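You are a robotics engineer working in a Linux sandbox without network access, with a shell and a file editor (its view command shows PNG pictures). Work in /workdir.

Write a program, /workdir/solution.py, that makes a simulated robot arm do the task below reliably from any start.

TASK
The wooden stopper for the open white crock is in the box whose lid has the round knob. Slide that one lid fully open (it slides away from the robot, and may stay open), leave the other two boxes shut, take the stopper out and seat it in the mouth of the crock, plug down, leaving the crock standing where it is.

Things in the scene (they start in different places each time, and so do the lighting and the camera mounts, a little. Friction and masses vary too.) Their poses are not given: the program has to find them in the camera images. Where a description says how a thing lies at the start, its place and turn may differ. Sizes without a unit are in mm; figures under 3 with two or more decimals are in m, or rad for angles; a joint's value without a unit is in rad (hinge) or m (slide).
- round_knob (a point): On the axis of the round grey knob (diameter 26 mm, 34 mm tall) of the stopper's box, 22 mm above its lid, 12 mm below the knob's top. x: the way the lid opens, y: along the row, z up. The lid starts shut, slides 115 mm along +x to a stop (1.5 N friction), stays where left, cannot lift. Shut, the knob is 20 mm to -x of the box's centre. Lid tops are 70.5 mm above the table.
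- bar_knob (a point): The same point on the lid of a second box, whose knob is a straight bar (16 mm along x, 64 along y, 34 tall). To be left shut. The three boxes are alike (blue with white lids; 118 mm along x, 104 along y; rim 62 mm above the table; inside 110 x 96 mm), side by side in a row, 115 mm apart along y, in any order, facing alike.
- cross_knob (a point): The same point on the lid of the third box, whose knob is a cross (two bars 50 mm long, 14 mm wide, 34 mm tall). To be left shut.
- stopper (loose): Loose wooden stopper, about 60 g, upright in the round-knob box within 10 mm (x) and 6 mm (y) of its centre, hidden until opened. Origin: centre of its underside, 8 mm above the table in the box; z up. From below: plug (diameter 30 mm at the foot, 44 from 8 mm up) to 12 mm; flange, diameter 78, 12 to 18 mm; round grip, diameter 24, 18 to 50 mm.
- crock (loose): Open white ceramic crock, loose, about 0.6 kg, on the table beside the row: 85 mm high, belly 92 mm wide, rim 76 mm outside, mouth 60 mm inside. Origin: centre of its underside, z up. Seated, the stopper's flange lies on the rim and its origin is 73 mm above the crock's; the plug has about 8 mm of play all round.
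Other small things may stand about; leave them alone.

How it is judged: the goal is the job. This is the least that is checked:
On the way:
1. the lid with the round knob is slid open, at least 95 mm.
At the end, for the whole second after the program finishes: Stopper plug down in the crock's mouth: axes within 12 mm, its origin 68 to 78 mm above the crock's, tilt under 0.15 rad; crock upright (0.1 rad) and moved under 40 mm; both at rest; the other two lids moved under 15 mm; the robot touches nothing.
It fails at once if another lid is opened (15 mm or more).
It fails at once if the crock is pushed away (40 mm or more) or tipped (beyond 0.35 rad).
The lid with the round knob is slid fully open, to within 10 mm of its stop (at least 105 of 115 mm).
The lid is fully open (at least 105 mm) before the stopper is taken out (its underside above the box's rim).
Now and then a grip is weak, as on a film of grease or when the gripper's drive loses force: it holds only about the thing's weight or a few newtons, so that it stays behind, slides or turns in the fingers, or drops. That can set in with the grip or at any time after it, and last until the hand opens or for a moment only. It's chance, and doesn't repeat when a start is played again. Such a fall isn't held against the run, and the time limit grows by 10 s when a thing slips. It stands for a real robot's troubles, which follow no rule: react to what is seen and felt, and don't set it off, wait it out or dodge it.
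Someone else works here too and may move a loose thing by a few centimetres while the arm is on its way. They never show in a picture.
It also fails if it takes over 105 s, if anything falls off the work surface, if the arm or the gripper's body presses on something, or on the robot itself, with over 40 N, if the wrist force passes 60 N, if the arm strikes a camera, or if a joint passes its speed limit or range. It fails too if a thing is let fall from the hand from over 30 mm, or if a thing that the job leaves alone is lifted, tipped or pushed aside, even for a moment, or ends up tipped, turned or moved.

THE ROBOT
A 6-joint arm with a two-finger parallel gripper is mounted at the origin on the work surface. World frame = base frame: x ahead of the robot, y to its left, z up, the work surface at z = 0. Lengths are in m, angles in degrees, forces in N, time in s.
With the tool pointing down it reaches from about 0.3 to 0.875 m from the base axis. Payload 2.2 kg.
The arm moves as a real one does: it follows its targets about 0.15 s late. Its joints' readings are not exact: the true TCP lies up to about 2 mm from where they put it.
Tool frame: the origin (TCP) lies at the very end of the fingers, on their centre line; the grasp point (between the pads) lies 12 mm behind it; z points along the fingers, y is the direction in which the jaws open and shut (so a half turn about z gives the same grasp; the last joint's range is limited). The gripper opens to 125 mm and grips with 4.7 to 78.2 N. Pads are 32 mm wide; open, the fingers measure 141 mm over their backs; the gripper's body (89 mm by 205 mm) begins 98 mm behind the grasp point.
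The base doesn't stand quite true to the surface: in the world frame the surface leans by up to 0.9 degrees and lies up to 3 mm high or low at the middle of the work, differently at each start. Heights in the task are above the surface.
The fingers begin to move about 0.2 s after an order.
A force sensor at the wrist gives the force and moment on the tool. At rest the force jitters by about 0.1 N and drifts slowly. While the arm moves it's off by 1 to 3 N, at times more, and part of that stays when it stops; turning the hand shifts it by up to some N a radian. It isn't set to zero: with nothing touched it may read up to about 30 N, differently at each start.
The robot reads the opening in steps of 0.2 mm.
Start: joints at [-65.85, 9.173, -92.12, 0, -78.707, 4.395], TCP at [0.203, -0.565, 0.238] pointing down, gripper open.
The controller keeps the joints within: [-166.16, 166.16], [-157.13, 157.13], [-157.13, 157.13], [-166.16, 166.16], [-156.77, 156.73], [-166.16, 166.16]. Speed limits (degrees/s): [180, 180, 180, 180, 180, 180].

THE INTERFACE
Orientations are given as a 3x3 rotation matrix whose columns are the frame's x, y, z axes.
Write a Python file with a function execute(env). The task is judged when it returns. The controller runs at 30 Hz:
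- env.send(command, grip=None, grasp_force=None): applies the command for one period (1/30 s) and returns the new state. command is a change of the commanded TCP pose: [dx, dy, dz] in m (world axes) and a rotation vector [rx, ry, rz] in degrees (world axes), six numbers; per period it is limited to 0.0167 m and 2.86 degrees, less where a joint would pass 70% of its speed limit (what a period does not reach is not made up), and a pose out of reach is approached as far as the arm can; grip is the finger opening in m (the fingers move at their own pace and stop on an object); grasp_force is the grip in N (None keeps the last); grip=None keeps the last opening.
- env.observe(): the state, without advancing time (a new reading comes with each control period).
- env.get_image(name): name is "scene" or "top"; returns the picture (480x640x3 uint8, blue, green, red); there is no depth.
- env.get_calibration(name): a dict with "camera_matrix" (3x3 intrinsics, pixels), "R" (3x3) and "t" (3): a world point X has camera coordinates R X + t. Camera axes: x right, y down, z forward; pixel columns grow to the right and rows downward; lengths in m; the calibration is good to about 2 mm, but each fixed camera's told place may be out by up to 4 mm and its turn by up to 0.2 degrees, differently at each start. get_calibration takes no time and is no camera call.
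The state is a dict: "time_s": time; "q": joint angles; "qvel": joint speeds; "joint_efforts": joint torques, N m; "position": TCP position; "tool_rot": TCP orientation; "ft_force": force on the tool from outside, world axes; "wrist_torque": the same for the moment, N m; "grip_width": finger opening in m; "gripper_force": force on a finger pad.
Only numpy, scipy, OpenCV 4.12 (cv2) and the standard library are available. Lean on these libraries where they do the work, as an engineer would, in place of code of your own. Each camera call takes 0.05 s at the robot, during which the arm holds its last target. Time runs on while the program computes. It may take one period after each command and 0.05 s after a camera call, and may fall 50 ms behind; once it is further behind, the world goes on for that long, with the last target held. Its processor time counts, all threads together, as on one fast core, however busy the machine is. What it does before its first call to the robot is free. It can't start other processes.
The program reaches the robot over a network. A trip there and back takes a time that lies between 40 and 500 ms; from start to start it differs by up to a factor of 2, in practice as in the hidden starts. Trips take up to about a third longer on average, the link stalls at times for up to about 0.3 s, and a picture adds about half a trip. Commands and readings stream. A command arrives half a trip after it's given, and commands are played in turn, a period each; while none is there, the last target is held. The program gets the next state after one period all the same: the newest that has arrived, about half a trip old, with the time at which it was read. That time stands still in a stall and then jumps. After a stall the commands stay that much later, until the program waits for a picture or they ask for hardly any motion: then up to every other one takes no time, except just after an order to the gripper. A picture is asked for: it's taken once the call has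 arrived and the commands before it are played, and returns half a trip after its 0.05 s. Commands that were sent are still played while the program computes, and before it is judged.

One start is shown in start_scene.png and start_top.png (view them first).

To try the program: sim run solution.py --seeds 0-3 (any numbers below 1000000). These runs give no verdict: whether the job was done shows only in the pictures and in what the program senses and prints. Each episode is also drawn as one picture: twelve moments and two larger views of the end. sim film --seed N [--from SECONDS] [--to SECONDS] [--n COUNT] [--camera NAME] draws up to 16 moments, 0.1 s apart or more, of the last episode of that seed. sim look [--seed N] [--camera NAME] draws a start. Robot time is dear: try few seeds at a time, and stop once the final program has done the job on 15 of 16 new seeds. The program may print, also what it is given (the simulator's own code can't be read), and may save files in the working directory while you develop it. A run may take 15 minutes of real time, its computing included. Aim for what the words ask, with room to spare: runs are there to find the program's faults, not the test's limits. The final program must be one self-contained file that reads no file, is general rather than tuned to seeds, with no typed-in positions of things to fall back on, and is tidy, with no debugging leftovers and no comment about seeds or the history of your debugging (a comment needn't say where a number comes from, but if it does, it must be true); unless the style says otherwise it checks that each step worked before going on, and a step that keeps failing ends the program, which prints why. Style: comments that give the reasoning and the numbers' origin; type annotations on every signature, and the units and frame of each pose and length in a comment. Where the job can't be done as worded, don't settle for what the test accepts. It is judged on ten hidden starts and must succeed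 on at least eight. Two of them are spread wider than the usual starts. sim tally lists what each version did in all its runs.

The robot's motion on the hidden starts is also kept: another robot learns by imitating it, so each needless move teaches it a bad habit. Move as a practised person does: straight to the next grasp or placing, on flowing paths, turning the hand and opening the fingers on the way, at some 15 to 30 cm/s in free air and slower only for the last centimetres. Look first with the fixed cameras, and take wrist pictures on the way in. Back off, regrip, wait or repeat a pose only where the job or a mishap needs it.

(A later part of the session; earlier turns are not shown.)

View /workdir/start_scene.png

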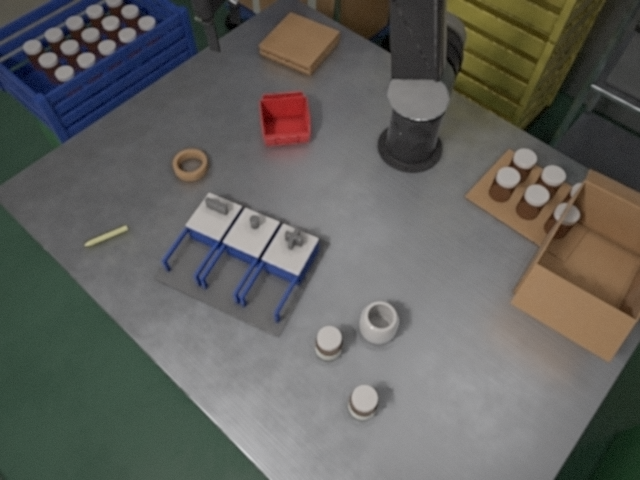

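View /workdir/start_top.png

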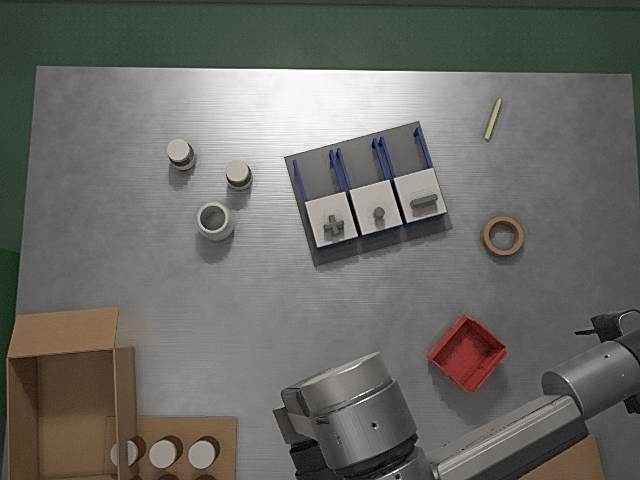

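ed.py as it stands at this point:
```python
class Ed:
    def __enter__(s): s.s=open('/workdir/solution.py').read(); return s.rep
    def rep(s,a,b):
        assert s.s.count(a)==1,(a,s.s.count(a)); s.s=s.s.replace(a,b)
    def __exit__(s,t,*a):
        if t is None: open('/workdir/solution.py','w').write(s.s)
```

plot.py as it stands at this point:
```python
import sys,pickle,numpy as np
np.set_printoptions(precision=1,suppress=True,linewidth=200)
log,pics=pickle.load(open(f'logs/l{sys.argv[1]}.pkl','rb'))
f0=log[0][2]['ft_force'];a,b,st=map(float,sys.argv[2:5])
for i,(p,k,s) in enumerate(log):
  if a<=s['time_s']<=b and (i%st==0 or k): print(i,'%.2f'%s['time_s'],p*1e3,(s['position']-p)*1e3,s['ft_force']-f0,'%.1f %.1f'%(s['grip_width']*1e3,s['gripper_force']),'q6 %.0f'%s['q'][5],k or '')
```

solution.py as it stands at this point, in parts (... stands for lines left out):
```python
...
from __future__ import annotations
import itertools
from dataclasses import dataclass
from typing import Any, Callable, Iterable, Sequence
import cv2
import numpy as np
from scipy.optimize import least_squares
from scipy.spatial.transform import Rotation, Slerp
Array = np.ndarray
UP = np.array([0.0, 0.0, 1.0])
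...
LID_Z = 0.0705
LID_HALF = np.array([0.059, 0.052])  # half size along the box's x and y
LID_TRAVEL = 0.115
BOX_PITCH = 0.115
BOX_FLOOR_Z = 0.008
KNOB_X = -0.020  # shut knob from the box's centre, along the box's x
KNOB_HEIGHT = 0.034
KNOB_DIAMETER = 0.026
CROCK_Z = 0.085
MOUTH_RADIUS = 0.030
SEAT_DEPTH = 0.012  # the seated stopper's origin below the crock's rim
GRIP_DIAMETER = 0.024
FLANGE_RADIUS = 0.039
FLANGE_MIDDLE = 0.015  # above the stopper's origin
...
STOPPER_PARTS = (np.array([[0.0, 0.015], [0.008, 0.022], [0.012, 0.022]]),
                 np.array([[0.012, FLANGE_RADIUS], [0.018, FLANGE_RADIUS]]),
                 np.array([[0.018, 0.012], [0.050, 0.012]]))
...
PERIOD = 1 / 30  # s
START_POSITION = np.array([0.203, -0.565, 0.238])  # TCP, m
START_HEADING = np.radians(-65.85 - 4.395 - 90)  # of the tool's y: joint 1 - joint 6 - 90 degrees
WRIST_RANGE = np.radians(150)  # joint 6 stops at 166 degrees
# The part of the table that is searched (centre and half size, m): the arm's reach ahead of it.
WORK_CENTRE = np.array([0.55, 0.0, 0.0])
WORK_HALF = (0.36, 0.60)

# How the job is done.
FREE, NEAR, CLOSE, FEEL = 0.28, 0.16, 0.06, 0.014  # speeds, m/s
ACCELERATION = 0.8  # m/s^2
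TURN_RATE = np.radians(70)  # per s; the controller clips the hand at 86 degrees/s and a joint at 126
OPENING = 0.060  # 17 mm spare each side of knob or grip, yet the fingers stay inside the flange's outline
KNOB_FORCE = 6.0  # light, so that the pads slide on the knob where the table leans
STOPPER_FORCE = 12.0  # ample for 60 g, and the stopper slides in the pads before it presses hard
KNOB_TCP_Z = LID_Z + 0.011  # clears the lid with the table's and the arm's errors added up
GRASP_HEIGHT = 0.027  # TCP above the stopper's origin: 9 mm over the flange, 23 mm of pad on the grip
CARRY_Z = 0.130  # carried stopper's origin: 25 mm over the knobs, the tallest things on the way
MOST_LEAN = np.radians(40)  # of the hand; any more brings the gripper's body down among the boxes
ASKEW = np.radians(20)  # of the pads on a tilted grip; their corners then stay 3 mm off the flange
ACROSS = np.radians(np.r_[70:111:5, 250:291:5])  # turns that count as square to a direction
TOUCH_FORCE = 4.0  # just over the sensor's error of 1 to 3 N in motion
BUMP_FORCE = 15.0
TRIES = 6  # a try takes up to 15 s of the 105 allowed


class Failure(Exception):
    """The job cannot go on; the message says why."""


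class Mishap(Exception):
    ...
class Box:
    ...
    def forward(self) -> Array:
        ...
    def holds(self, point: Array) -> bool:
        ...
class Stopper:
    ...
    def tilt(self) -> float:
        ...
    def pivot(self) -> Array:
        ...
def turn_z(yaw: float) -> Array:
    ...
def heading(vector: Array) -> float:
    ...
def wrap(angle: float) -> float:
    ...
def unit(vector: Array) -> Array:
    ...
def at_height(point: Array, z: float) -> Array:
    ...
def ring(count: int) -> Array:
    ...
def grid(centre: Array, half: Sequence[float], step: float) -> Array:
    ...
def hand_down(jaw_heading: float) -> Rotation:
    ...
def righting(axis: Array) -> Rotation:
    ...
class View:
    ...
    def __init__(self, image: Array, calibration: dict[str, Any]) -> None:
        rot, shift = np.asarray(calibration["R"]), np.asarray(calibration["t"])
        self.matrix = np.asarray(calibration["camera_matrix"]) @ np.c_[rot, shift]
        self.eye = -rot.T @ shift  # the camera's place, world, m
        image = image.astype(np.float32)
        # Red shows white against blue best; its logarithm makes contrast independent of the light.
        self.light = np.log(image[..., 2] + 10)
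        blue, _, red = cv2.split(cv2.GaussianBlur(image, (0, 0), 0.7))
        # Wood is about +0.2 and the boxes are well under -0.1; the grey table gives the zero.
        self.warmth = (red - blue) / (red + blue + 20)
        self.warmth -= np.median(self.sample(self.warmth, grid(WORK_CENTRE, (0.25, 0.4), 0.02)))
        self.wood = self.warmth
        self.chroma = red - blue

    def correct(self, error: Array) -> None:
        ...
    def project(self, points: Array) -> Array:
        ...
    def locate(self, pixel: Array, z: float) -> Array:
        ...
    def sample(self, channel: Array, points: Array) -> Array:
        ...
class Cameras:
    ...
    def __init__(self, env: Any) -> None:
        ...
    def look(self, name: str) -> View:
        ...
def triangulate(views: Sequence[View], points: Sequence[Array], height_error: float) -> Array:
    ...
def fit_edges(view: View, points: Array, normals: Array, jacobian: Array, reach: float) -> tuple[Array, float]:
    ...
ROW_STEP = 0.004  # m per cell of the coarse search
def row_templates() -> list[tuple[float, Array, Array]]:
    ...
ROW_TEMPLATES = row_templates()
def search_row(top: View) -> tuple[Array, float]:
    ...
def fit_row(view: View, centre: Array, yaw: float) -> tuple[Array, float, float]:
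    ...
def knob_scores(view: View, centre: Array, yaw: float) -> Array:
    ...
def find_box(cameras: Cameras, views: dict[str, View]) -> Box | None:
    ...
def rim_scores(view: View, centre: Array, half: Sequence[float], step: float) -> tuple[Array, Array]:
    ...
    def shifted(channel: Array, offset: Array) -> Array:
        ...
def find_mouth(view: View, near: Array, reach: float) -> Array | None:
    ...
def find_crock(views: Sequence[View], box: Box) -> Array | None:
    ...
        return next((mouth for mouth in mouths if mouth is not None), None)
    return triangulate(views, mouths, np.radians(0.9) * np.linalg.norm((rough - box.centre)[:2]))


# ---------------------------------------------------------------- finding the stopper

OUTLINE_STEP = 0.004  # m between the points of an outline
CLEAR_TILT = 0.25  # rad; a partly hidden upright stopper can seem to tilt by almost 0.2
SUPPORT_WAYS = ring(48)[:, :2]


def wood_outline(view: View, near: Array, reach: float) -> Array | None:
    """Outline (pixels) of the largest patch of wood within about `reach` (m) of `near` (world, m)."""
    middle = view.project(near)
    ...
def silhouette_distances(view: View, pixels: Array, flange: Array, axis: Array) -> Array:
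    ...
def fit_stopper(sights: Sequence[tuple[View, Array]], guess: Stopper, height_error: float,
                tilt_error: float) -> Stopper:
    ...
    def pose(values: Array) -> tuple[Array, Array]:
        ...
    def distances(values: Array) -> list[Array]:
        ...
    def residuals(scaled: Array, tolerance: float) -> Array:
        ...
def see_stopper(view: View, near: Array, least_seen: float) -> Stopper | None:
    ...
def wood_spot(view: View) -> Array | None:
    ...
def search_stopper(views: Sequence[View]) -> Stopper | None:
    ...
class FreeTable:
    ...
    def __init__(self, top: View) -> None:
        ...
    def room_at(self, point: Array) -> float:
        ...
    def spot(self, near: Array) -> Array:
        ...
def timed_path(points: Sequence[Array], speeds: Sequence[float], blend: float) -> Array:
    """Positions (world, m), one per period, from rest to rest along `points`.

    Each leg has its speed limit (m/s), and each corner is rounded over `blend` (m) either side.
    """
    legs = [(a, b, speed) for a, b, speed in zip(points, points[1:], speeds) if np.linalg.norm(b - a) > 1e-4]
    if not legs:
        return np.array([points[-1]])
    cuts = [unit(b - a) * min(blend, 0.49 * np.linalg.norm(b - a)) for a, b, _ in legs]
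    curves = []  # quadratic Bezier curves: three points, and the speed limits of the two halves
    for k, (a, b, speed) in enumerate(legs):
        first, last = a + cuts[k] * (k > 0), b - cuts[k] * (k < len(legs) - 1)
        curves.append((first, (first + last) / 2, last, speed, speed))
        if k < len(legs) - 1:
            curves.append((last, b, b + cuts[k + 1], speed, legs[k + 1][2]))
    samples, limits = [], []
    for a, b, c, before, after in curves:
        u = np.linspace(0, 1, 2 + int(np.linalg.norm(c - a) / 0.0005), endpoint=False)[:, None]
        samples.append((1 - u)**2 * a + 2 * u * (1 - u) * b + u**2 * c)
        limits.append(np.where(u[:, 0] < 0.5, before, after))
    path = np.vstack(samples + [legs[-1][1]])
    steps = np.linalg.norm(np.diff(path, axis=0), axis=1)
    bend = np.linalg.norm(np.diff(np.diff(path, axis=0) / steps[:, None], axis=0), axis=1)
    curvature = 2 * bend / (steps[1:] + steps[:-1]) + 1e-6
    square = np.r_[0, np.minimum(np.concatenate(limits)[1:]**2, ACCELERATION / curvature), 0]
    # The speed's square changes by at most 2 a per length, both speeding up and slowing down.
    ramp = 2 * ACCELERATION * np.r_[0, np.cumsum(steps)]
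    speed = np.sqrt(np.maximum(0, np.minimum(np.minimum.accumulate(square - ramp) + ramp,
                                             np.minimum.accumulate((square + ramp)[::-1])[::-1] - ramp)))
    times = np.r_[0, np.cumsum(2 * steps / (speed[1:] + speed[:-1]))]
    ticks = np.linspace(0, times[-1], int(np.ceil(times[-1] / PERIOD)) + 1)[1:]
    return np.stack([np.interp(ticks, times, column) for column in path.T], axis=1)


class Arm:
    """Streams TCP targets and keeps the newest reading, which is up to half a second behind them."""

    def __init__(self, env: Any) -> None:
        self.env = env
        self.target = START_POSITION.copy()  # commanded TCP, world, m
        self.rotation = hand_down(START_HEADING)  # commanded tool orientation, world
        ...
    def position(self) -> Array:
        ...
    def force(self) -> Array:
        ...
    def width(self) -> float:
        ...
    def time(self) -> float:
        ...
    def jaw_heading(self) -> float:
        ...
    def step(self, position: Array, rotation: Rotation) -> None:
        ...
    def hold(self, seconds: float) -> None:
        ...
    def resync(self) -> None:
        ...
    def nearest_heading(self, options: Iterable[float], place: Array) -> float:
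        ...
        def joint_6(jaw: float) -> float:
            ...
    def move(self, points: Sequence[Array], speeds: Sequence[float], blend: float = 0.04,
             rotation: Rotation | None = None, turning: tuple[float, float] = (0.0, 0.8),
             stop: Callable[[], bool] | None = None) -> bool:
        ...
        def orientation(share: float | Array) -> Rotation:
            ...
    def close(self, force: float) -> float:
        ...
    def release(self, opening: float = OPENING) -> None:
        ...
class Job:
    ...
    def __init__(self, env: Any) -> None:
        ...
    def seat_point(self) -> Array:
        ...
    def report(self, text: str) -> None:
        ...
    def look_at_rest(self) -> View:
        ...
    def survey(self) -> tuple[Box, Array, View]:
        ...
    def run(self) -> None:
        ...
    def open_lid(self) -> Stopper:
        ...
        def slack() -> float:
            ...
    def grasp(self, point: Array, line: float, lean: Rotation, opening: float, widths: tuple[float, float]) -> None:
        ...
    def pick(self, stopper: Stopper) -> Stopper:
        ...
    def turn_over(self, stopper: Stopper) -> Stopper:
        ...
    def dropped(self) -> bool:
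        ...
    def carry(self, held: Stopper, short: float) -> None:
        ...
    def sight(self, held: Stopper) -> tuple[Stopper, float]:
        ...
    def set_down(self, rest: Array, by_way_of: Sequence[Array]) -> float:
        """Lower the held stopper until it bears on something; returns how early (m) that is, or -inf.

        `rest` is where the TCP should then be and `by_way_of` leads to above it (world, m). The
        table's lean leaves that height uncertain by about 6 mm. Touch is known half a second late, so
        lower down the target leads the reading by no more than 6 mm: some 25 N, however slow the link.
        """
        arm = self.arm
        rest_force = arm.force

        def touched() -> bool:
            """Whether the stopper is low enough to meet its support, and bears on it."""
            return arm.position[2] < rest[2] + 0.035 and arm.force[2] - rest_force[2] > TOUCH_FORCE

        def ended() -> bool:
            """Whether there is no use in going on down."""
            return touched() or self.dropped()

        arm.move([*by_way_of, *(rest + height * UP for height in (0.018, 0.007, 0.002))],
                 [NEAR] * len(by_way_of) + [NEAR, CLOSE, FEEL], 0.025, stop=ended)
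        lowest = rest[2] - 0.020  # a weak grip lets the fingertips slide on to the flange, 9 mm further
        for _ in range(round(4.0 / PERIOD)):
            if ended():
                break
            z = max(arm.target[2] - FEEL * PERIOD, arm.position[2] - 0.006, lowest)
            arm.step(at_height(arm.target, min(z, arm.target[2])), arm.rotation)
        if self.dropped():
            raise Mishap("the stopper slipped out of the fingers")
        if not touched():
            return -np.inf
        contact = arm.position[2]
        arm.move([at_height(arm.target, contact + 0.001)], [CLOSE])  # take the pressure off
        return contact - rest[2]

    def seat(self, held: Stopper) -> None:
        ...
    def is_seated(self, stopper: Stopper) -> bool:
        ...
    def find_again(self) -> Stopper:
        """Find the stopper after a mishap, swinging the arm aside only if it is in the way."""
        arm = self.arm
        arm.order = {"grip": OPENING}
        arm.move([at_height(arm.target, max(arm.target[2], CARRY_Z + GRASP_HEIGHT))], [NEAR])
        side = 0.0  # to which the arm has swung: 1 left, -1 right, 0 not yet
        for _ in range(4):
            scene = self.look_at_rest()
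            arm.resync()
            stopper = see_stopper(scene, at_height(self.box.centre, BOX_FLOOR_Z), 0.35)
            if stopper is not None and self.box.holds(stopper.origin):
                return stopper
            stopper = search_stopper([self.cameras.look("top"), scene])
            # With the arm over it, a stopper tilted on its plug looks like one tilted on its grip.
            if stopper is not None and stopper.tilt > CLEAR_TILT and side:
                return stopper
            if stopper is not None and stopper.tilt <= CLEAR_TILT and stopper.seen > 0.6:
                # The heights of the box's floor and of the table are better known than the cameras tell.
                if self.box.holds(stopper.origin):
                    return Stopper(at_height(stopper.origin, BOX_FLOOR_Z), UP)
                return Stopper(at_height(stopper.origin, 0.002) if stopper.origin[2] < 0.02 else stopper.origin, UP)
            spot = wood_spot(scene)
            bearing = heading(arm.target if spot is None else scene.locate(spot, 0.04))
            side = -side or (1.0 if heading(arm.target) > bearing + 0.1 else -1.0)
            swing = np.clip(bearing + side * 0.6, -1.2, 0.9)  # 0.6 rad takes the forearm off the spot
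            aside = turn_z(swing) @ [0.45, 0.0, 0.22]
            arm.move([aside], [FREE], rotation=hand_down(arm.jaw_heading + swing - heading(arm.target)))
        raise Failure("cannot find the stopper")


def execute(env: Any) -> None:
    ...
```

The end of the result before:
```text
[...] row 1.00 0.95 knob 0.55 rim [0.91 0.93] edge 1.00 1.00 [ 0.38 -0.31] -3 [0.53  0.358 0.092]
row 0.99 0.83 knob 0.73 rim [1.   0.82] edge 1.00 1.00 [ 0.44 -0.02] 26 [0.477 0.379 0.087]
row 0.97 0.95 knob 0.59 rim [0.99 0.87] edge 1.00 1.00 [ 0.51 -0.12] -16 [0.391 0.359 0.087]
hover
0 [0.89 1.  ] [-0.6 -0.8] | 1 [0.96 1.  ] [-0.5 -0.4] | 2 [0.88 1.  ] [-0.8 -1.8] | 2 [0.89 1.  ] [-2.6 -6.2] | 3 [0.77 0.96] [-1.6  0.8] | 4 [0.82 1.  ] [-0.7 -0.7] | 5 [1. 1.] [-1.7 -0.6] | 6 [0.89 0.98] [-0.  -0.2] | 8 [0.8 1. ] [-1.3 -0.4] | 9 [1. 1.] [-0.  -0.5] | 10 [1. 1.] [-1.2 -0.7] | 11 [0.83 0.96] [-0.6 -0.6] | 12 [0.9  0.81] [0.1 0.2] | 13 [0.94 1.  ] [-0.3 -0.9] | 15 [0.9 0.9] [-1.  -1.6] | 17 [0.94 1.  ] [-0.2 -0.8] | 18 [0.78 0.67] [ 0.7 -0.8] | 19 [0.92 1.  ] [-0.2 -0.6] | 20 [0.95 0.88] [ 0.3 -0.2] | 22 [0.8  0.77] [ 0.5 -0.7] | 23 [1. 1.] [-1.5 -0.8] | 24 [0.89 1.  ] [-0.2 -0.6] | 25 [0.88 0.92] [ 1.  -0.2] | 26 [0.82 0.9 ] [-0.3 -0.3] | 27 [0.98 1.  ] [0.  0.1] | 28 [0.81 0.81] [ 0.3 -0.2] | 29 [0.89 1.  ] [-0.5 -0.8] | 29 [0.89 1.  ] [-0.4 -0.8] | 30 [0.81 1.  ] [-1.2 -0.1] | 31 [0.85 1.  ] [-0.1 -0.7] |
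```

```bash
cd /workdir; python3 - <<'E'
from ed import Ed
with Ed() as rep:
    rep("by almost 0.2","by about 0.2")
    rep("TRIES = 6  # a try takes up to 15 s of the 105 allowed","TRIES = 6  # at 10 to 20 s each, about what the 105 s allow")
    rep("        self.wood = self.warmth\n        self.chroma = red - blue\n","        self.wood = self.warmth  # Cameras.look takes the clutter out of this one\n        self.chroma = red - blue  # mixes linearly across a blurred edge, as the warmth does not\n")
    rep('"""Streams TCP targets and keeps the newest reading, which is up to half a second behind them."""','"""Streams TCP targets. The readings run about half a second behind them."""')
E
cat > latehook.py <<'E'
MODE=[None]
_sight=Job.sight
def sight(self,held):
    r=_sight(self,held)
    if MODE[0] is None:
        MODE[0]='shift' if self.box.centre[0]*1e3%20<10 else 'drop'; print('MODE',MODE[0])
        if MODE[0]=='shift': self.mouth=self.mouth+0.028*turn_z(self.mouth[0]*1e3)[:,0]
    return r
Job.sight=sight
def HOOK(s):
    st={'t':None}
    def hook(c,k):
        if MODE[0]=='drop' and st['t'] is None and s.cmd[2]<0.154:
            st['t']=0; return c,{'grip':0.036}
        if st['t'] is not None and st['t']<7:
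            st['t']+=1
            if st['t']==7: return c,{'grip':0.0}
        return c,k
    return hook
E
cat solution.py latehook.py wrap_body.py > devlate.py; sim run devlate.py --seeds 30-33 | cut -c1-220
```

```text
seed 30: ran (20.48 s, 0.14 s of it while the program computed)
  peaks (forces smoothed over 0.04 s; joint_speed as a share of its limit): {'wrist_N': 23.6, 'joint_speed': 0.27}
  printed:
      5.9 s  the lid is at its stop, slid 115 mm
          seen 0.47      see [1.0, -5.1, 0.0]
      8.4 s  the stopper is gripped
          seen 0.73      see [-8.5, -4.1, -0.0]
    MODE shift
     13.6 s  the mouth was 1 mm from where it was last seen; touched +10 mm from the seat's height
          seen 0.73      see [-0.3, 3.7, -0.0]
     17.5 s  the mouth was 27 mm from where it was last seen; touched -2 mm from the seat's height
          seen 0.85      see [1.9, -1.2, -0.0]
     19.0 s  the stopper is seated
    log 33
seed 31: ran (24.0 s, 0.14 s of it while the program computed)
  peaks (forces smoothed over 0.04 s; joint_speed as a share of its limit): {'wrist_N': 19.71, 'joint_speed': 0.27}
  printed:
      7.9 s  the lid is at its stop, slid 113 mm
          seen 0.24      see None
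     10.7 s  the stopper is gripped
          seen 0.47      see [-6.9, -0.2, -0.0]
    MODE shift
     16.4 s  the mouth was 2 mm from where it was last seen; touched +12 mm from the seat's height
          seen 0.49      see [-0.5, 4.0, 0.0]
     20.8 s  the mouth was 28 mm from where it was last seen; touched +1 mm from the seat's height
          seen 0.83      see [1.3, -1.9, -0.0]
     22.4 s  the stopper is seated
    log 34
seed 32: stopped at 14.69 s: the force at the wrist passed 60 N (14.69 s, 0.12 s of it while the program computed)
  peaks (forces smoothed over 0.04 s; joint_speed as a share of its limit): {'wrist_N': 60.1, 'joint_speed': 0.24}
  printed:
      7.3 s  the lid is at its stop, slid 115 mm
          seen 0.39      see [-7.2, -7.7, 0.0]
      9.9 s  the stopper is gripped
          seen 0.72      see [2.6, 2.1, -0.0]
    MODE drop
    log 32
seed 33: ran (25.02 s, 0.13 s of it while the program computed)
  peaks (forces smoothed over 0.04 s; joint_speed as a share of its limit): {'wrist_N': 17.05, 'joint_speed': 0.35}
  printed:
      7.6 s  the lid is at its stop, slid 115 mm
          seen 0.59      see [-1.5, -2.0, 0.0]
     10.3 s  the stopper is gripped
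          seen 0.72      see [-0.8, -0.7, 0.0]
    MODE shift
     17.4 s  the mouth was 1 mm from where it was last seen; touched +11 mm from the seat's height
          seen 0.72      see [-2.8, 1.2, 0.0]
     21.9 s  the mouth was 28 mm from where it was last seen; touched -1 mm from the seat's height
          seen 0.88      see [2.5, -2.3, -0.0]
     23.5 s  the stopper is seated
    log 35
seed 30 drawn, picture: /workdir/pics/film_53_30.png
seed 31 drawn, picture: /workdir/pics/film_53_31.png
seed 32 drawn, picture: /workdir/pics/film_53_32.png
seed 33 drawn, picture: /workdir/pics/film_53_33.png
4 run
```

```bash
cd /workdir; python3 plot.py 32 13.2 15 1; sim film --seed 32 --from 13.6 --to 14.7 --n 12
```

View /workdir/pics/film_53_32.png

```text
318 13.20 [461.9 172.4 156.7] [ 1.9 -3.8  1.4] [ 2.6  0.8 -0.4] 23.0 12.0 q6 20 
319 13.23 [460.5 175.2 156.5] [ 3.2 -6.6  1.5] [ 2.7  1.  -0.8] 23.0 12.0 q6 20 
320 13.25 [458.8 178.8 156.2] [  4.9 -10.2   1.7] [ 2.5  0.9 -0.5] 23.0 12.0 q6 19 
321 13.25 [456.7 183.1 155.8] [  7.  -14.5   2.1] [ 2.5  0.9 -0.5] 23.0 12.0 q6 19 
322 13.28 [454.4 187.9 155.5] [  9.3 -19.2   2.3] [ 2.6  0.7 -0.5] 23.0 12.0 q6 20 
323 13.32 [452.1 192.7 155.1] [ 11.6 -24.    2.7] [ 2.5  0.8 -0.8] 23.0 12.0 q6 19 
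324 13.35 [449.7 197.5 154.7] [ 13.9 -28.8   3. ] [ 2.4  0.7 -0.5] 23.0 12.0 q6 19 
325 13.38 [447.4 202.3 154.3] [ 16.2 -33.5   3.4] [ 2.6  0.8 -0.6] 23.0 12.0 q6 19 
326 13.40 [445.1 207.1 153.9] [ 18.5 -38.3   3.7] [ 2.7  0.9 -0.5] 23.0 12.0 q6 19 
327 13.43 [442.8 211.8 153.5] [ 20.7 -43.    4.2] [ 2.5  0.7 -0.4] 23.0 12.0 q6 19 {'grip': 0.036}
328 13.46 [440.5 216.6 152.5] [ 23.  -47.7   5.1] [ 2.5  0.8 -0.4] 23.0 12.0 q6 19 
329 13.49 [438.4 221.1 151. ] [ 25.1 -52.2   6.6] [ 2.4  0.9 -0.5] 23.0 12.0 q6 19 
330 13.53 [436.6 224.7 148.9] [ 26.9 -55.7   8.6] [ 2.5  0.9 -0.6] 23.0 12.0 q6 19 
331 13.63 [435.3 227.4 146.5] [ 28.1 -58.3  11. ] [ 2.6  0.9 -0.3] 23.0 12.0 q6 19 
332 13.67 [434.4 229.3 143.6] [ 29.  -60.2  13.9] [ 2.7  0.5 -0.3] 23.0 12.0 q6 19 
333 13.70 [433.8 230.6 140.3] [ 29.4 -61.1  17.1] [ 2.8 -0.1  0.1] 23.0 12.0 q6 20 
334 13.75 [433.5 231.1 136.4] [ 29.1 -60.3  20.9] [ 3.1 -0.4 -0.2] 23.0 12.0 q6 20 {'grip': 0.0}
335 13.78 [433.5 231.1 131.7] [ 28.3 -58.6  25.2] [ 2.5 -0.3 -1. ] 23.0 12.0 q6 20 
336 13.82 [433.5 231.1 127.3] [ 27.  -56.2  29.2] [ 2.9 -0.9 -0.7] 23.0 12.0 q6 20 
337 13.85 [433.5 231.1 123.8] [ 25.4 -53.1  32.3] [ 2.8 -0.6  0.2] 23.0 12.0 q6 21 
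338 13.87 [433.5 231.1 121.2] [ 24.5 -51.3  34.6] [ 2.2 -0.4 -0.4] 23.0 12.0 q6 21 
339 13.87 [433.5 231.1 119.2] [ 24.5 -51.3  36.7] [ 2.2 -0.4 -0.4] 23.0 12.0 q6 21 
340 13.87 [433.5 231.1 117.2] [ 24.5 -51.3  38.7] [ 2.2 -0.4 -0.4] 23.0 12.0 q6 21 
341 13.88 [433.5 231.1 115.2] [ 23.5 -49.3  40.5] [2.  0.  0.5] 23.0 12.0 q6 21 
342 13.92 [433.5 231.1 113.2] [ 21.4 -45.1  42.1] [2.1 1.6 0.5] 23.0 12.0 q6 22 
343 13.95 [433.5 231.1 111.2] [ 19.3 -40.5  43.9] [ 3.4  2.1 -1.2] 23.0 12.0 q6 22 
344 13.98 [433.5 231.1 109.2] [ 17.2 -35.9  45.6] [ 2.6  0.4 -0.4] 23.0 12.0 q6 23 
345 14.02 [433.5 231.1 108. ] [ 15.  -31.   46.6] [4.2 0.4 0.3] 23.0 12.0 q6 24 
346 14.14 [433.5 231.1 107.4] [  7.1 -13.2  45.1] [1.4 1.1 0.6] 23.4 0.0 q6 26 
347 14.18 [433.5 231.1 107. ] [ 5.7 -9.1 44.4] [2.3 2.  0.6] 27.6 0.0 q6 26 
348 14.23 [433.5 231.1 106.5] [ 3.4 -3.9 41. ] [2.  2.2 1.6] 33.5 0.0 q6 27 
349 14.27 [433.5 231.1 106. ] [ 2.3 -1.9 38.4] [1.9 1.7 1.4] 34.7 0.0 q6 27 
350 14.30 [433.5 231.1 105.6] [ 1.5 -0.7 35.3] [ 2.   2.7 -0. ] 35.5 0.0 q6 27 
351 14.33 [433.5 231.1 105.1] [ 1.  -0.2 31.7] [2.5 2.2 0.6] 35.7 0.0 q6 27 
352 14.33 [433.5 231.1 104.6] [ 1.  -0.2 32.2] [2.5 2.2 0.6] 35.7 0.0 q6 27 
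353 14.37 [433.5 231.1 104.2] [ 0.4 -0.1 28.4] [ 2.8  1.  -0.2] 35.9 0.0 q6 27 
354 14.40 [433.5 231.1 103.7] [-0.3 -0.3 24.8] [ 2.7  1.  -0.2] 32.7 0.0 q6 27 
355 14.43 [433.5 231.1 103.2] [-0.8 -0.7 21.7] [ 1.6  0.2 -1.2] 26.6 0.0 q6 28 
356 14.47 [433.5 231.1 102.8] [-0.9 -0.7 19.9] [-2.2  0.1 21.8] 20.9 17.7 q6 28 
picture: /workdir/pics/part_2_32.png
```

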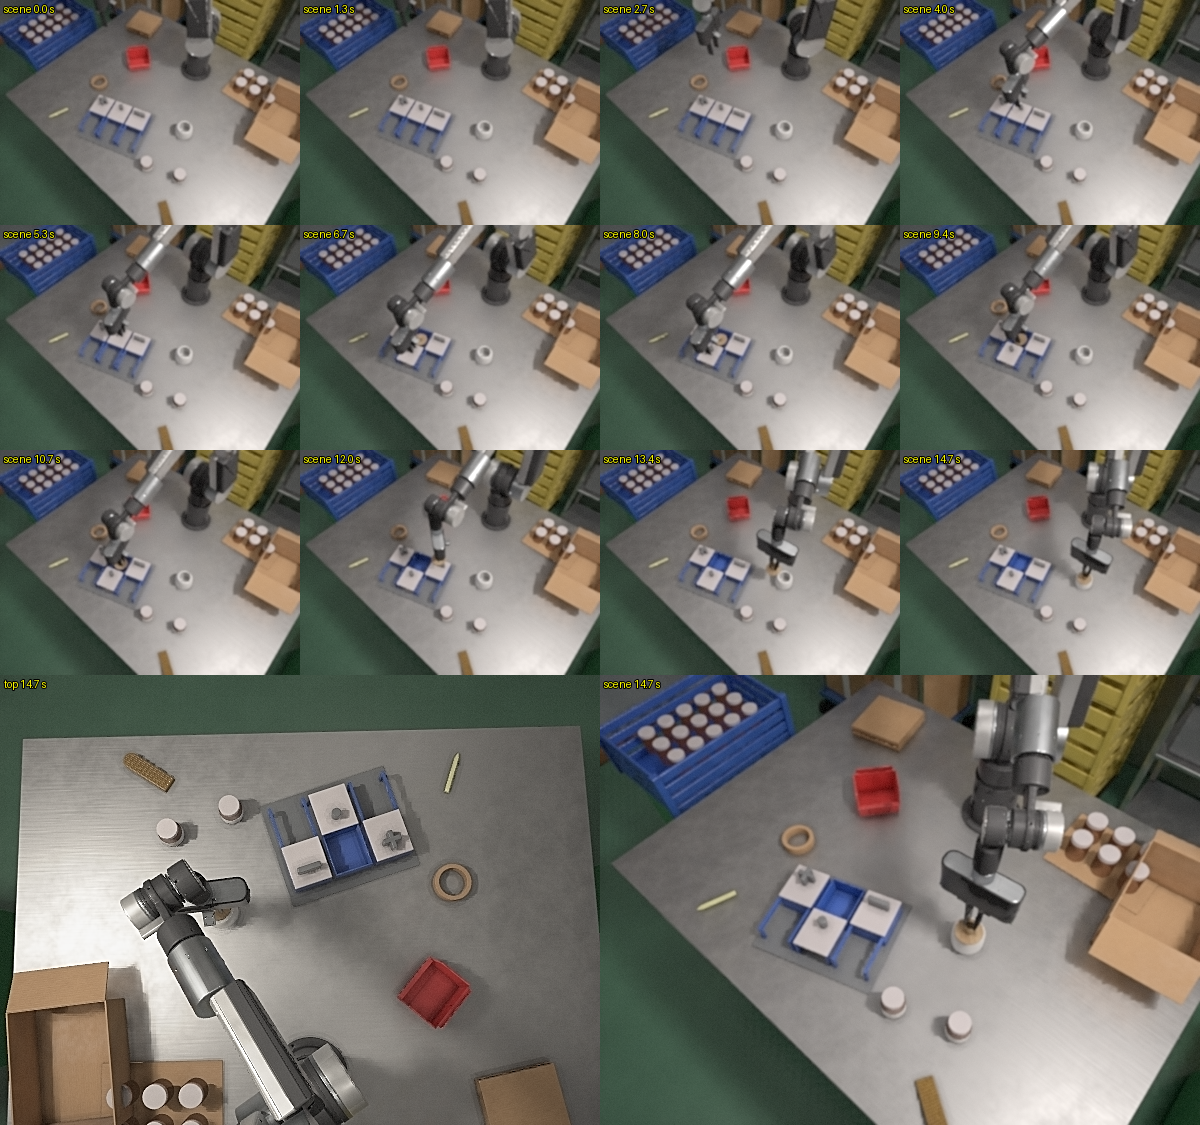

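```bash
cd /workdir; python3 - <<'E'
from ed import Ed
with Ed() as rep:
    rep('''        table's lean leaves that height uncertain by about 6 mm. Touch is known half a second late, so
        lower down the target leads the reading by no more than 6 mm: some 25 N, however slow the link.
''','''        table's lean leaves that height uncertain by about 6 mm. Touch is known half a second late, so
        at the end the target leads the reading by only 6 to 9 mm, at 3 to 4 N a millimetre. That starts
        23 mm up, where the empty fingers would meet the grip of a stopper that had just dropped.
''')
    rep('''        arm.move([*by_way_of, *(rest + height * UP for height in (0.018, 0.007, 0.002))],
                 [NEAR] * len(by_way_of) + [NEAR, CLOSE, FEEL], 0.025, stop=ended)
''','''        arm.move([*by_way_of, rest + 0.030 * UP, rest + 0.022 * UP], [NEAR] * len(by_way_of) + [NEAR, CLOSE],
                 0.025, stop=ended)
''')
    rep('''        for _ in range(round(4.0 / PERIOD)):
            if ended():
                break
            z = max(arm.target[2] - FEEL * PERIOD, arm.position[2] - 0.006, lowest)
''','''        for _ in range(round(6.0 / PERIOD)):
            if ended():
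                break
            lead = np.interp(arm.position[2] - rest[2], (0.005, 0.015), (0.006, 0.009))
            z = max(arm.target[2] - FEEL * PERIOD, min(arm.position[2] - lead, rest[2] + 0.013), lowest)
''')
    rep("0.06, 0.014  #","0.06, 0.017  #")
    rep('''            stopper = search_stopper([self''','''            stopper = see_stopper(scene, self.seat_point, 0.55)
            if stopper is not None and self.is_seated(stopper):
                return stopper
            stopper = search_stopper([self''')
E
sed -i "s/MODE\[0\]='shift' if .* else 'drop';/MODE[0]='drop';/" latehook.py; cat solution.py latehook.py wrap_body.py > devlate.py; sim run devlate.py --seeds 32-34 | cut -c1-220
```

```text
seed 32: ran (17.42 s, 0.11 s of it while the program computed)
  peaks (forces smoothed over 0.04 s; joint_speed as a share of its limit): {'wrist_N': 46.79, 'joint_speed': 0.24}
  printed:
      7.3 s  the lid is at its stop, slid 115 mm
          seen 0.44      see [-7.1, -8.0, -0.0]
      9.9 s  the stopper is gripped
          seen 0.72      see [2.5, 2.1, 0.0]
    MODE drop
     14.6 s  the stopper slipped out of the fingers
          see None
          seen 0.91      see [1.5, 8.3, -0.0]
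     15.9 s  the stopper has come to rest in its seat
    log 37
seed 33: ran (19.82 s, 0.14 s of it while the program computed)
  peaks (forces smoothed over 0.04 s; joint_speed as a share of its limit): {'wrist_N': 27.44, 'joint_speed': 0.35}
  printed:
      7.6 s  the lid is at its stop, slid 115 mm
          seen 0.59      see [-1.6, -2.2, -0.0]
     10.3 s  the stopper is gripped
          seen 0.62      see [-1.0, -0.9, 0.0]
    MODE drop
     16.9 s  the stopper slipped out of the fingers
          see None
          seen 0.91      see [-0.2, -9.2, -0.0]
     18.3 s  the stopper has come to rest in its seat
    log 38
seed 34: ran (17.3 s, 0.08 s of it while the program computed)
  peaks (forces smoothed over 0.04 s; joint_speed as a share of its limit): {'wrist_N': 20.36, 'joint_speed': 0.3}
  printed:
      6.6 s  the lid is at its stop, slid 114 mm
          seen 0.52      see [-9.2, -1.0, -0.0]
      9.2 s  the stopper is gripped
          seen 0.69      see [-4.5, -3.9, -0.0]
    MODE drop
     14.5 s  the stopper slipped out of the fingers
          see None
          seen 0.90      see [2.0, 1.8, 0.0]
     15.8 s  the stopper has come to rest in its seat
    log 36
seed 32 drawn, picture: /workdir/pics/film_56_32.png
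seed 33 drawn, picture: /workdir/pics/film_56_33.png
seed 34 drawn, picture: /workdir/pics/film_56_34.png
3 run
```

```bash
cd /workdir; python3 - <<'E'
import ast,re
s=open('solution.py').read(); t=ast.parse(s)
for n in ast.walk(t):
    if isinstance(n,ast.FunctionDef):
        if n.returns is None or any(a.annotation is None and a.arg!='self' for a in n.args.args): print('annot',n.name)
        if len(re.findall(r'\b'+n.name+r'\b',s))<2: print('unused',n.name)
for c in set(re.findall(r'^([A-Z_]+) =',s,re.M))|{'Any','Callable','Iterable','Sequence','itertools','Slerp'}:
    if len(re.findall(r'\b'+c+r'\b',s))<2: print('unused',c)
print(max(map(len,s.splitlines())))
E
sim run solution.py --seeds 100-107
```

```text
unused execute
119
seed 100: ran (18.54 s, 0.15 s of it while the program computed)
  peaks (forces smoothed over 0.04 s; joint_speed as a share of its limit): {'wrist_N': 24.12, 'joint_speed': 0.3}
  printed:
      6.4 s  the lid is at its stop, slid 115 mm
      9.0 s  the stopper is gripped
     15.7 s  the mouth was 1 mm from where it was last seen; touched +1 mm from the seat's height
     17.1 s  the stopper is seated
seed 101: ran (19.79 s, 0.16 s of it while the program computed)
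  peaks (forces smoothed over 0.04 s; joint_speed as a share of its limit): {'wrist_N': 21.19, 'joint_speed': 0.3}
  printed:
      7.4 s  the lid is at its stop, slid 114 mm
     10.1 s  the stopper is gripped
     17.0 s  the mouth was 1 mm from where it was last seen; touched -1 mm from the seat's height
     18.4 s  the stopper is seated
seed 102: ran (22.59 s, 0.15 s of it while the program computed)
  peaks (forces smoothed over 0.04 s; joint_speed as a share of its limit): {'wrist_N': 17.54, 'joint_speed': 0.21}
  printed:
      6.5 s  the lid is at its stop, slid 112 mm
      9.3 s  the stopper is gripped
     10.2 s  the stopper slipped out of the fingers
     13.3 s  the stopper is gripped
     19.6 s  the mouth was 2 mm from where it was last seen; touched +1 mm from the seat's height
     21.1 s  the stopper is seated
seed 103: ran (21.58 s, 0.16 s of it while the program computed)
  peaks (forces smoothed over 0.04 s; joint_speed as a share of its limit): {'wrist_N': 21.62, 'joint_speed': 0.2}
  printed:
      7.4 s  the lid is at its stop, slid 113 mm
     10.1 s  the stopper is gripped
     18.1 s  the mouth was 0 mm from where it was last seen; touched -2 mm from the seat's height
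     20.0 s  the stopper is seated
seed 104: ran (22.79 s, 0.13 s of it while the program computed)
  peaks (forces smoothed over 0.04 s; joint_speed as a share of its limit): {'wrist_N': 21.23, 'joint_speed': 0.37}
  printed:
      7.2 s  the lid is at its stop, slid 115 mm
      9.9 s  the stopper is gripped
     15.6 s  the mouth was 1 mm from where it was last seen; touched +9 mm from the seat's height
     19.8 s  the mouth was 0 mm from where it was last seen; touched +9 mm from the seat's height
     21.2 s  the stopper is seated
seed 105: ran (20.21 s, 0.14 s of it while the program computed)
  peaks (forces smoothed over 0.04 s; joint_speed as a share of its limit): {'wrist_N': 18.53, 'joint_speed': 0.33}
  printed:
      7.3 s  the lid is at its stop, slid 114 mm
      9.8 s  the stopper is gripped
     17.3 s  the mouth was 1 mm from where it was last seen; touched +1 mm from the seat's height
     18.8 s  the stopper is seated
seed 106: ran (19.25 s, 0.12 s of it while the program computed)
  peaks (forces smoothed over 0.04 s; joint_speed as a share of its limit): {'wrist_N': 22.26, 'joint_speed': 0.39}
  printed:
      7.0 s  the lid is at its stop, slid 115 mm
      9.6 s  the stopper is gripped
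     16.2 s  the mouth was 1 mm from where it was last seen; touched +1 mm from the seat's height
     17.7 s  the stopper is seated
seed 107: ran (20.63 s, 0.12 s of it while the program computed)
  peaks (forces smoothed over 0.04 s; joint_speed as a share of its limit): {'wrist_N': 22.99, 'joint_speed': 0.29}
  printed:
      7.2 s  the lid is at its stop, slid 114 mm
      9.9 s  the stopper is gripped
     17.4 s  the mouth was 1 mm from where it was last seen; touched -2 mm from the seat's height
     19.1 s  the stopper is seated
seed 100 drawn, picture: /workdir/pics/film_64_100.png
seed 101 drawn, picture: /workdir/pics/film_64_101.png
seed 102 drawn, picture: /workdir/pics/film_64_102.png
seed 103 drawn, picture: /workdir/pics/film_64_103.png
seed 104 drawn, picture: /workdir/pics/film_64_104.png
seed 105 drawn, picture: /workdir/pics/film_64_105.png
seed 106 drawn, picture: /workdir/pics/film_64_106.png
seed 107 drawn, picture: /workdir/pics/film_64_107.png
8 run
```

```bash
cd /workdir; sim run solution.py --seeds 108-115; python3 - <<'E'
import cv2,glob,numpy as np
O=[]
for s in range(100,116):
    f=max(glob.glob(f'/workdir/pics/film_*_{s}.png'),key=lambda f:int(f.split('_')[1])); im=cv2.imread(f)[675:,600:][130:400,90:510]
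    im=cv2.resize(im,None,fx=1.15,fy=1.15,interpolation=cv2.INTER_CUBIC); cv2.putText(im,str(s),(5,20),0,.7,(0,255,255),2); O.append(im)
cv2.imwrite('/workdir/r.png',np.vstack([np.hstack(O[i:i+4]) for i in range(0,16,4)]))
E
sim tally | tail -4
```

View /workdir/r.png

```text
seed 108: ran (17.61 s, 0.11 s of it while the program computed)
  peaks (forces smoothed over 0.04 s; joint_speed as a share of its limit): {'wrist_N': 21.97, 'joint_speed': 0.31}
  printed:
      6.0 s  the lid is at its stop, slid 115 mm
      8.5 s  the stopper is gripped
     14.8 s  the mouth was 1 mm from where it was last seen; touched +3 mm from the seat's height
     16.2 s  the stopper is seated
seed 109: ran (20.81 s, 0.13 s of it while the program computed)
  peaks (forces smoothed over 0.04 s; joint_speed as a share of its limit): {'wrist_N': 23.17, 'joint_speed': 0.2}
  printed:
      7.5 s  the lid is at its stop, slid 115 mm
     10.2 s  the stopper is gripped
     17.7 s  the mouth was 1 mm from where it was last seen; touched -4 mm from the seat's height
     19.3 s  the stopper is seated
seed 110: ran (18.77 s, 0.12 s of it while the program computed)
  peaks (forces smoothed over 0.04 s; joint_speed as a share of its limit): {'wrist_N': 16.63, 'joint_speed': 0.38}
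  printed:
      7.0 s  the lid is at its stop, slid 115 mm
      9.4 s  the stopper is gripped
     15.9 s  the mouth was 1 mm from where it was last seen; touched +2 mm from the seat's height
     17.3 s  the stopper is seated
seed 111: ran (18.7 s, 0.15 s of it while the program computed)
  peaks (forces smoothed over 0.04 s; joint_speed as a share of its limit): {'wrist_N': 23.82, 'joint_speed': 0.39}
  printed:
      6.6 s  the lid is at its stop, slid 115 mm
      9.1 s  the stopper is gripped
     15.9 s  the mouth was 0 mm from where it was last seen; touched -1 mm from the seat's height
     17.3 s  the stopper is seated
seed 112: ran (17.94 s, 0.11 s of it while the program computed)
  peaks (forces smoothed over 0.04 s; joint_speed as a share of its limit): {'wrist_N': 22.0, 'joint_speed': 0.33}
  printed:
      6.6 s  the lid is at its stop, slid 114 mm
      9.0 s  the stopper is gripped
     14.9 s  the mouth was 0 mm from where it was last seen; touched -1 mm from the seat's height
     16.4 s  the stopper is seated
seed 113: ran (19.62 s, 0.12 s of it while the program computed)
  peaks (forces smoothed over 0.04 s; joint_speed as a share of its limit): {'wrist_N': 18.55, 'joint_speed': 0.22}
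  printed:
      7.0 s  the lid is at its stop, slid 114 mm
      9.7 s  the stopper is gripped
     16.6 s  the mouth was 2 mm from where it was last seen; touched -1 mm from the seat's height
     18.1 s  the stopper is seated
seed 114: ran (19.24 s, 0.13 s of it while the program computed)
  peaks (forces smoothed over 0.04 s; joint_speed as a share of its limit): {'wrist_N': 18.44, 'joint_speed': 0.35}
  printed:
      6.5 s  the lid is at its stop, slid 115 mm
      9.0 s  the stopper is gripped
     16.4 s  the mouth was 0 mm from where it was last seen; touched -2 mm from the seat's height
     17.7 s  the stopper is seated
seed 115: ran (18.71 s, 0.12 s of it while the program computed)
  peaks (forces smoothed over 0.04 s; joint_speed as a share of its limit): {'wrist_N': 23.75, 'joint_speed': 0.35}
  printed:
      7.3 s  the lid is at its stop, slid 114 mm
      9.7 s  the stopper is gripped
     15.9 s  the mouth was 1 mm from where it was last seen; touched +1 mm from the seat's height
     17.3 s  the stopper is seated
seed 108 drawn, picture: /workdir/pics/film_72_108.png
seed 109 drawn, picture: /workdir/pics/film_72_109.png
seed 110 drawn, picture: /workdir/pics/film_72_110.png
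seed 111 drawn, picture: /workdir/pics/film_72_111.png
seed 112 drawn, picture: /workdir/pics/film_72_112.png
seed 113 drawn, picture: /workdir/pics/film_72_113.png
seed 114 drawn, picture: /workdir/pics/film_72_114.png
seed 115 drawn, picture: /workdir/pics/film_72_115.png
8 run
version 8, dev.py: 8 runs, on seeds 20-27; peak wrist force 27 N, highest fall 0 mm, largest shift of a thing to be left alone 0 mm
version 9, devlate.py: 4 runs, on seeds 30-33; peak wrist force 60 N, highest fall 31 mm, largest shift of a thing to be left alone 1 mm
version 10, devlate.py: 3 runs, on seeds 32-34; peak wrist force 47 N, highest fall 32 mm, largest shift of a thing to be left alone 1 mm
version 11, solution.py as it stands: 16 runs, on seeds 100-115; peak wrist force 24 N, highest fall 0 mm, largest shift of a thing to be left alone 0 mm
```

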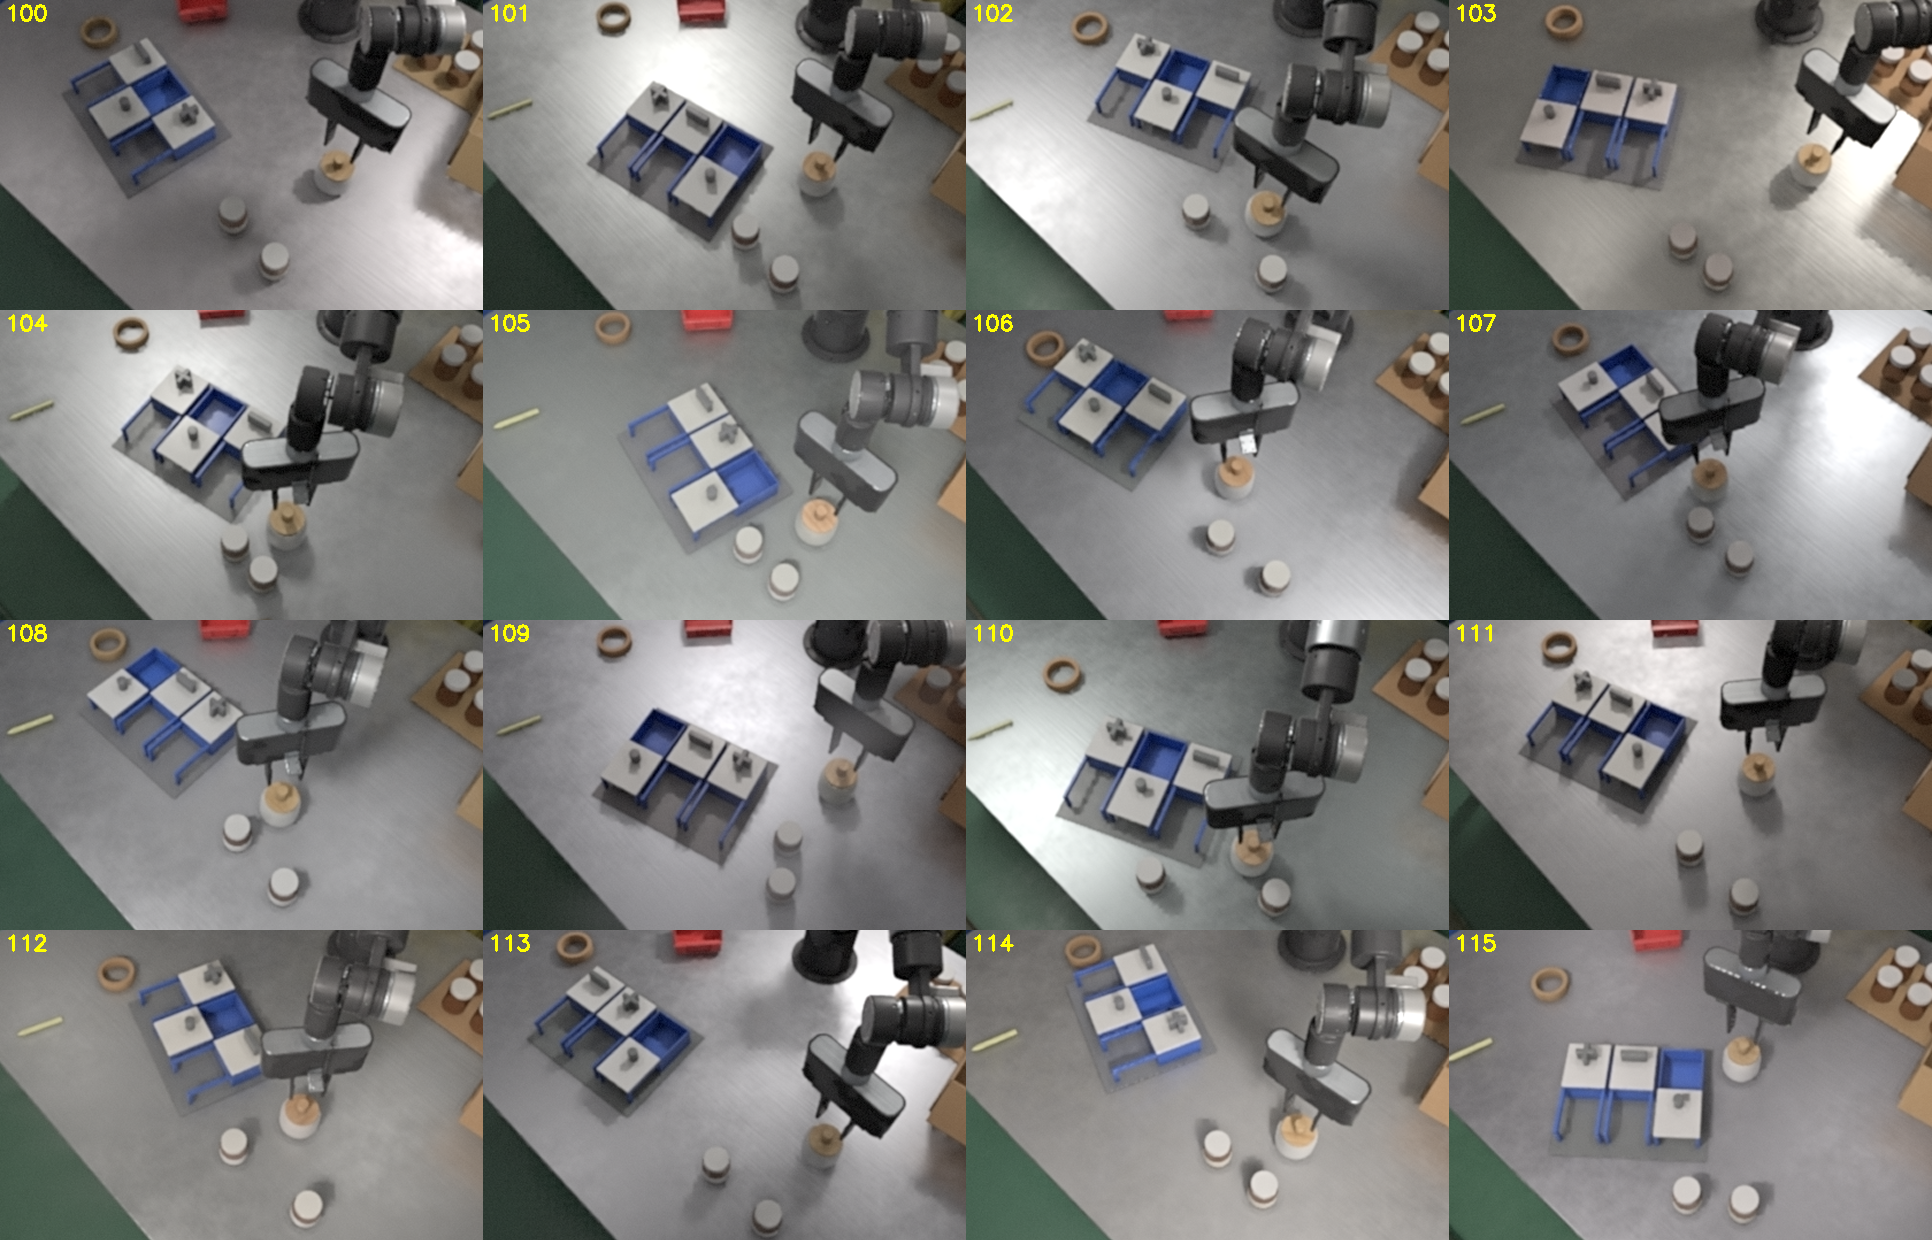

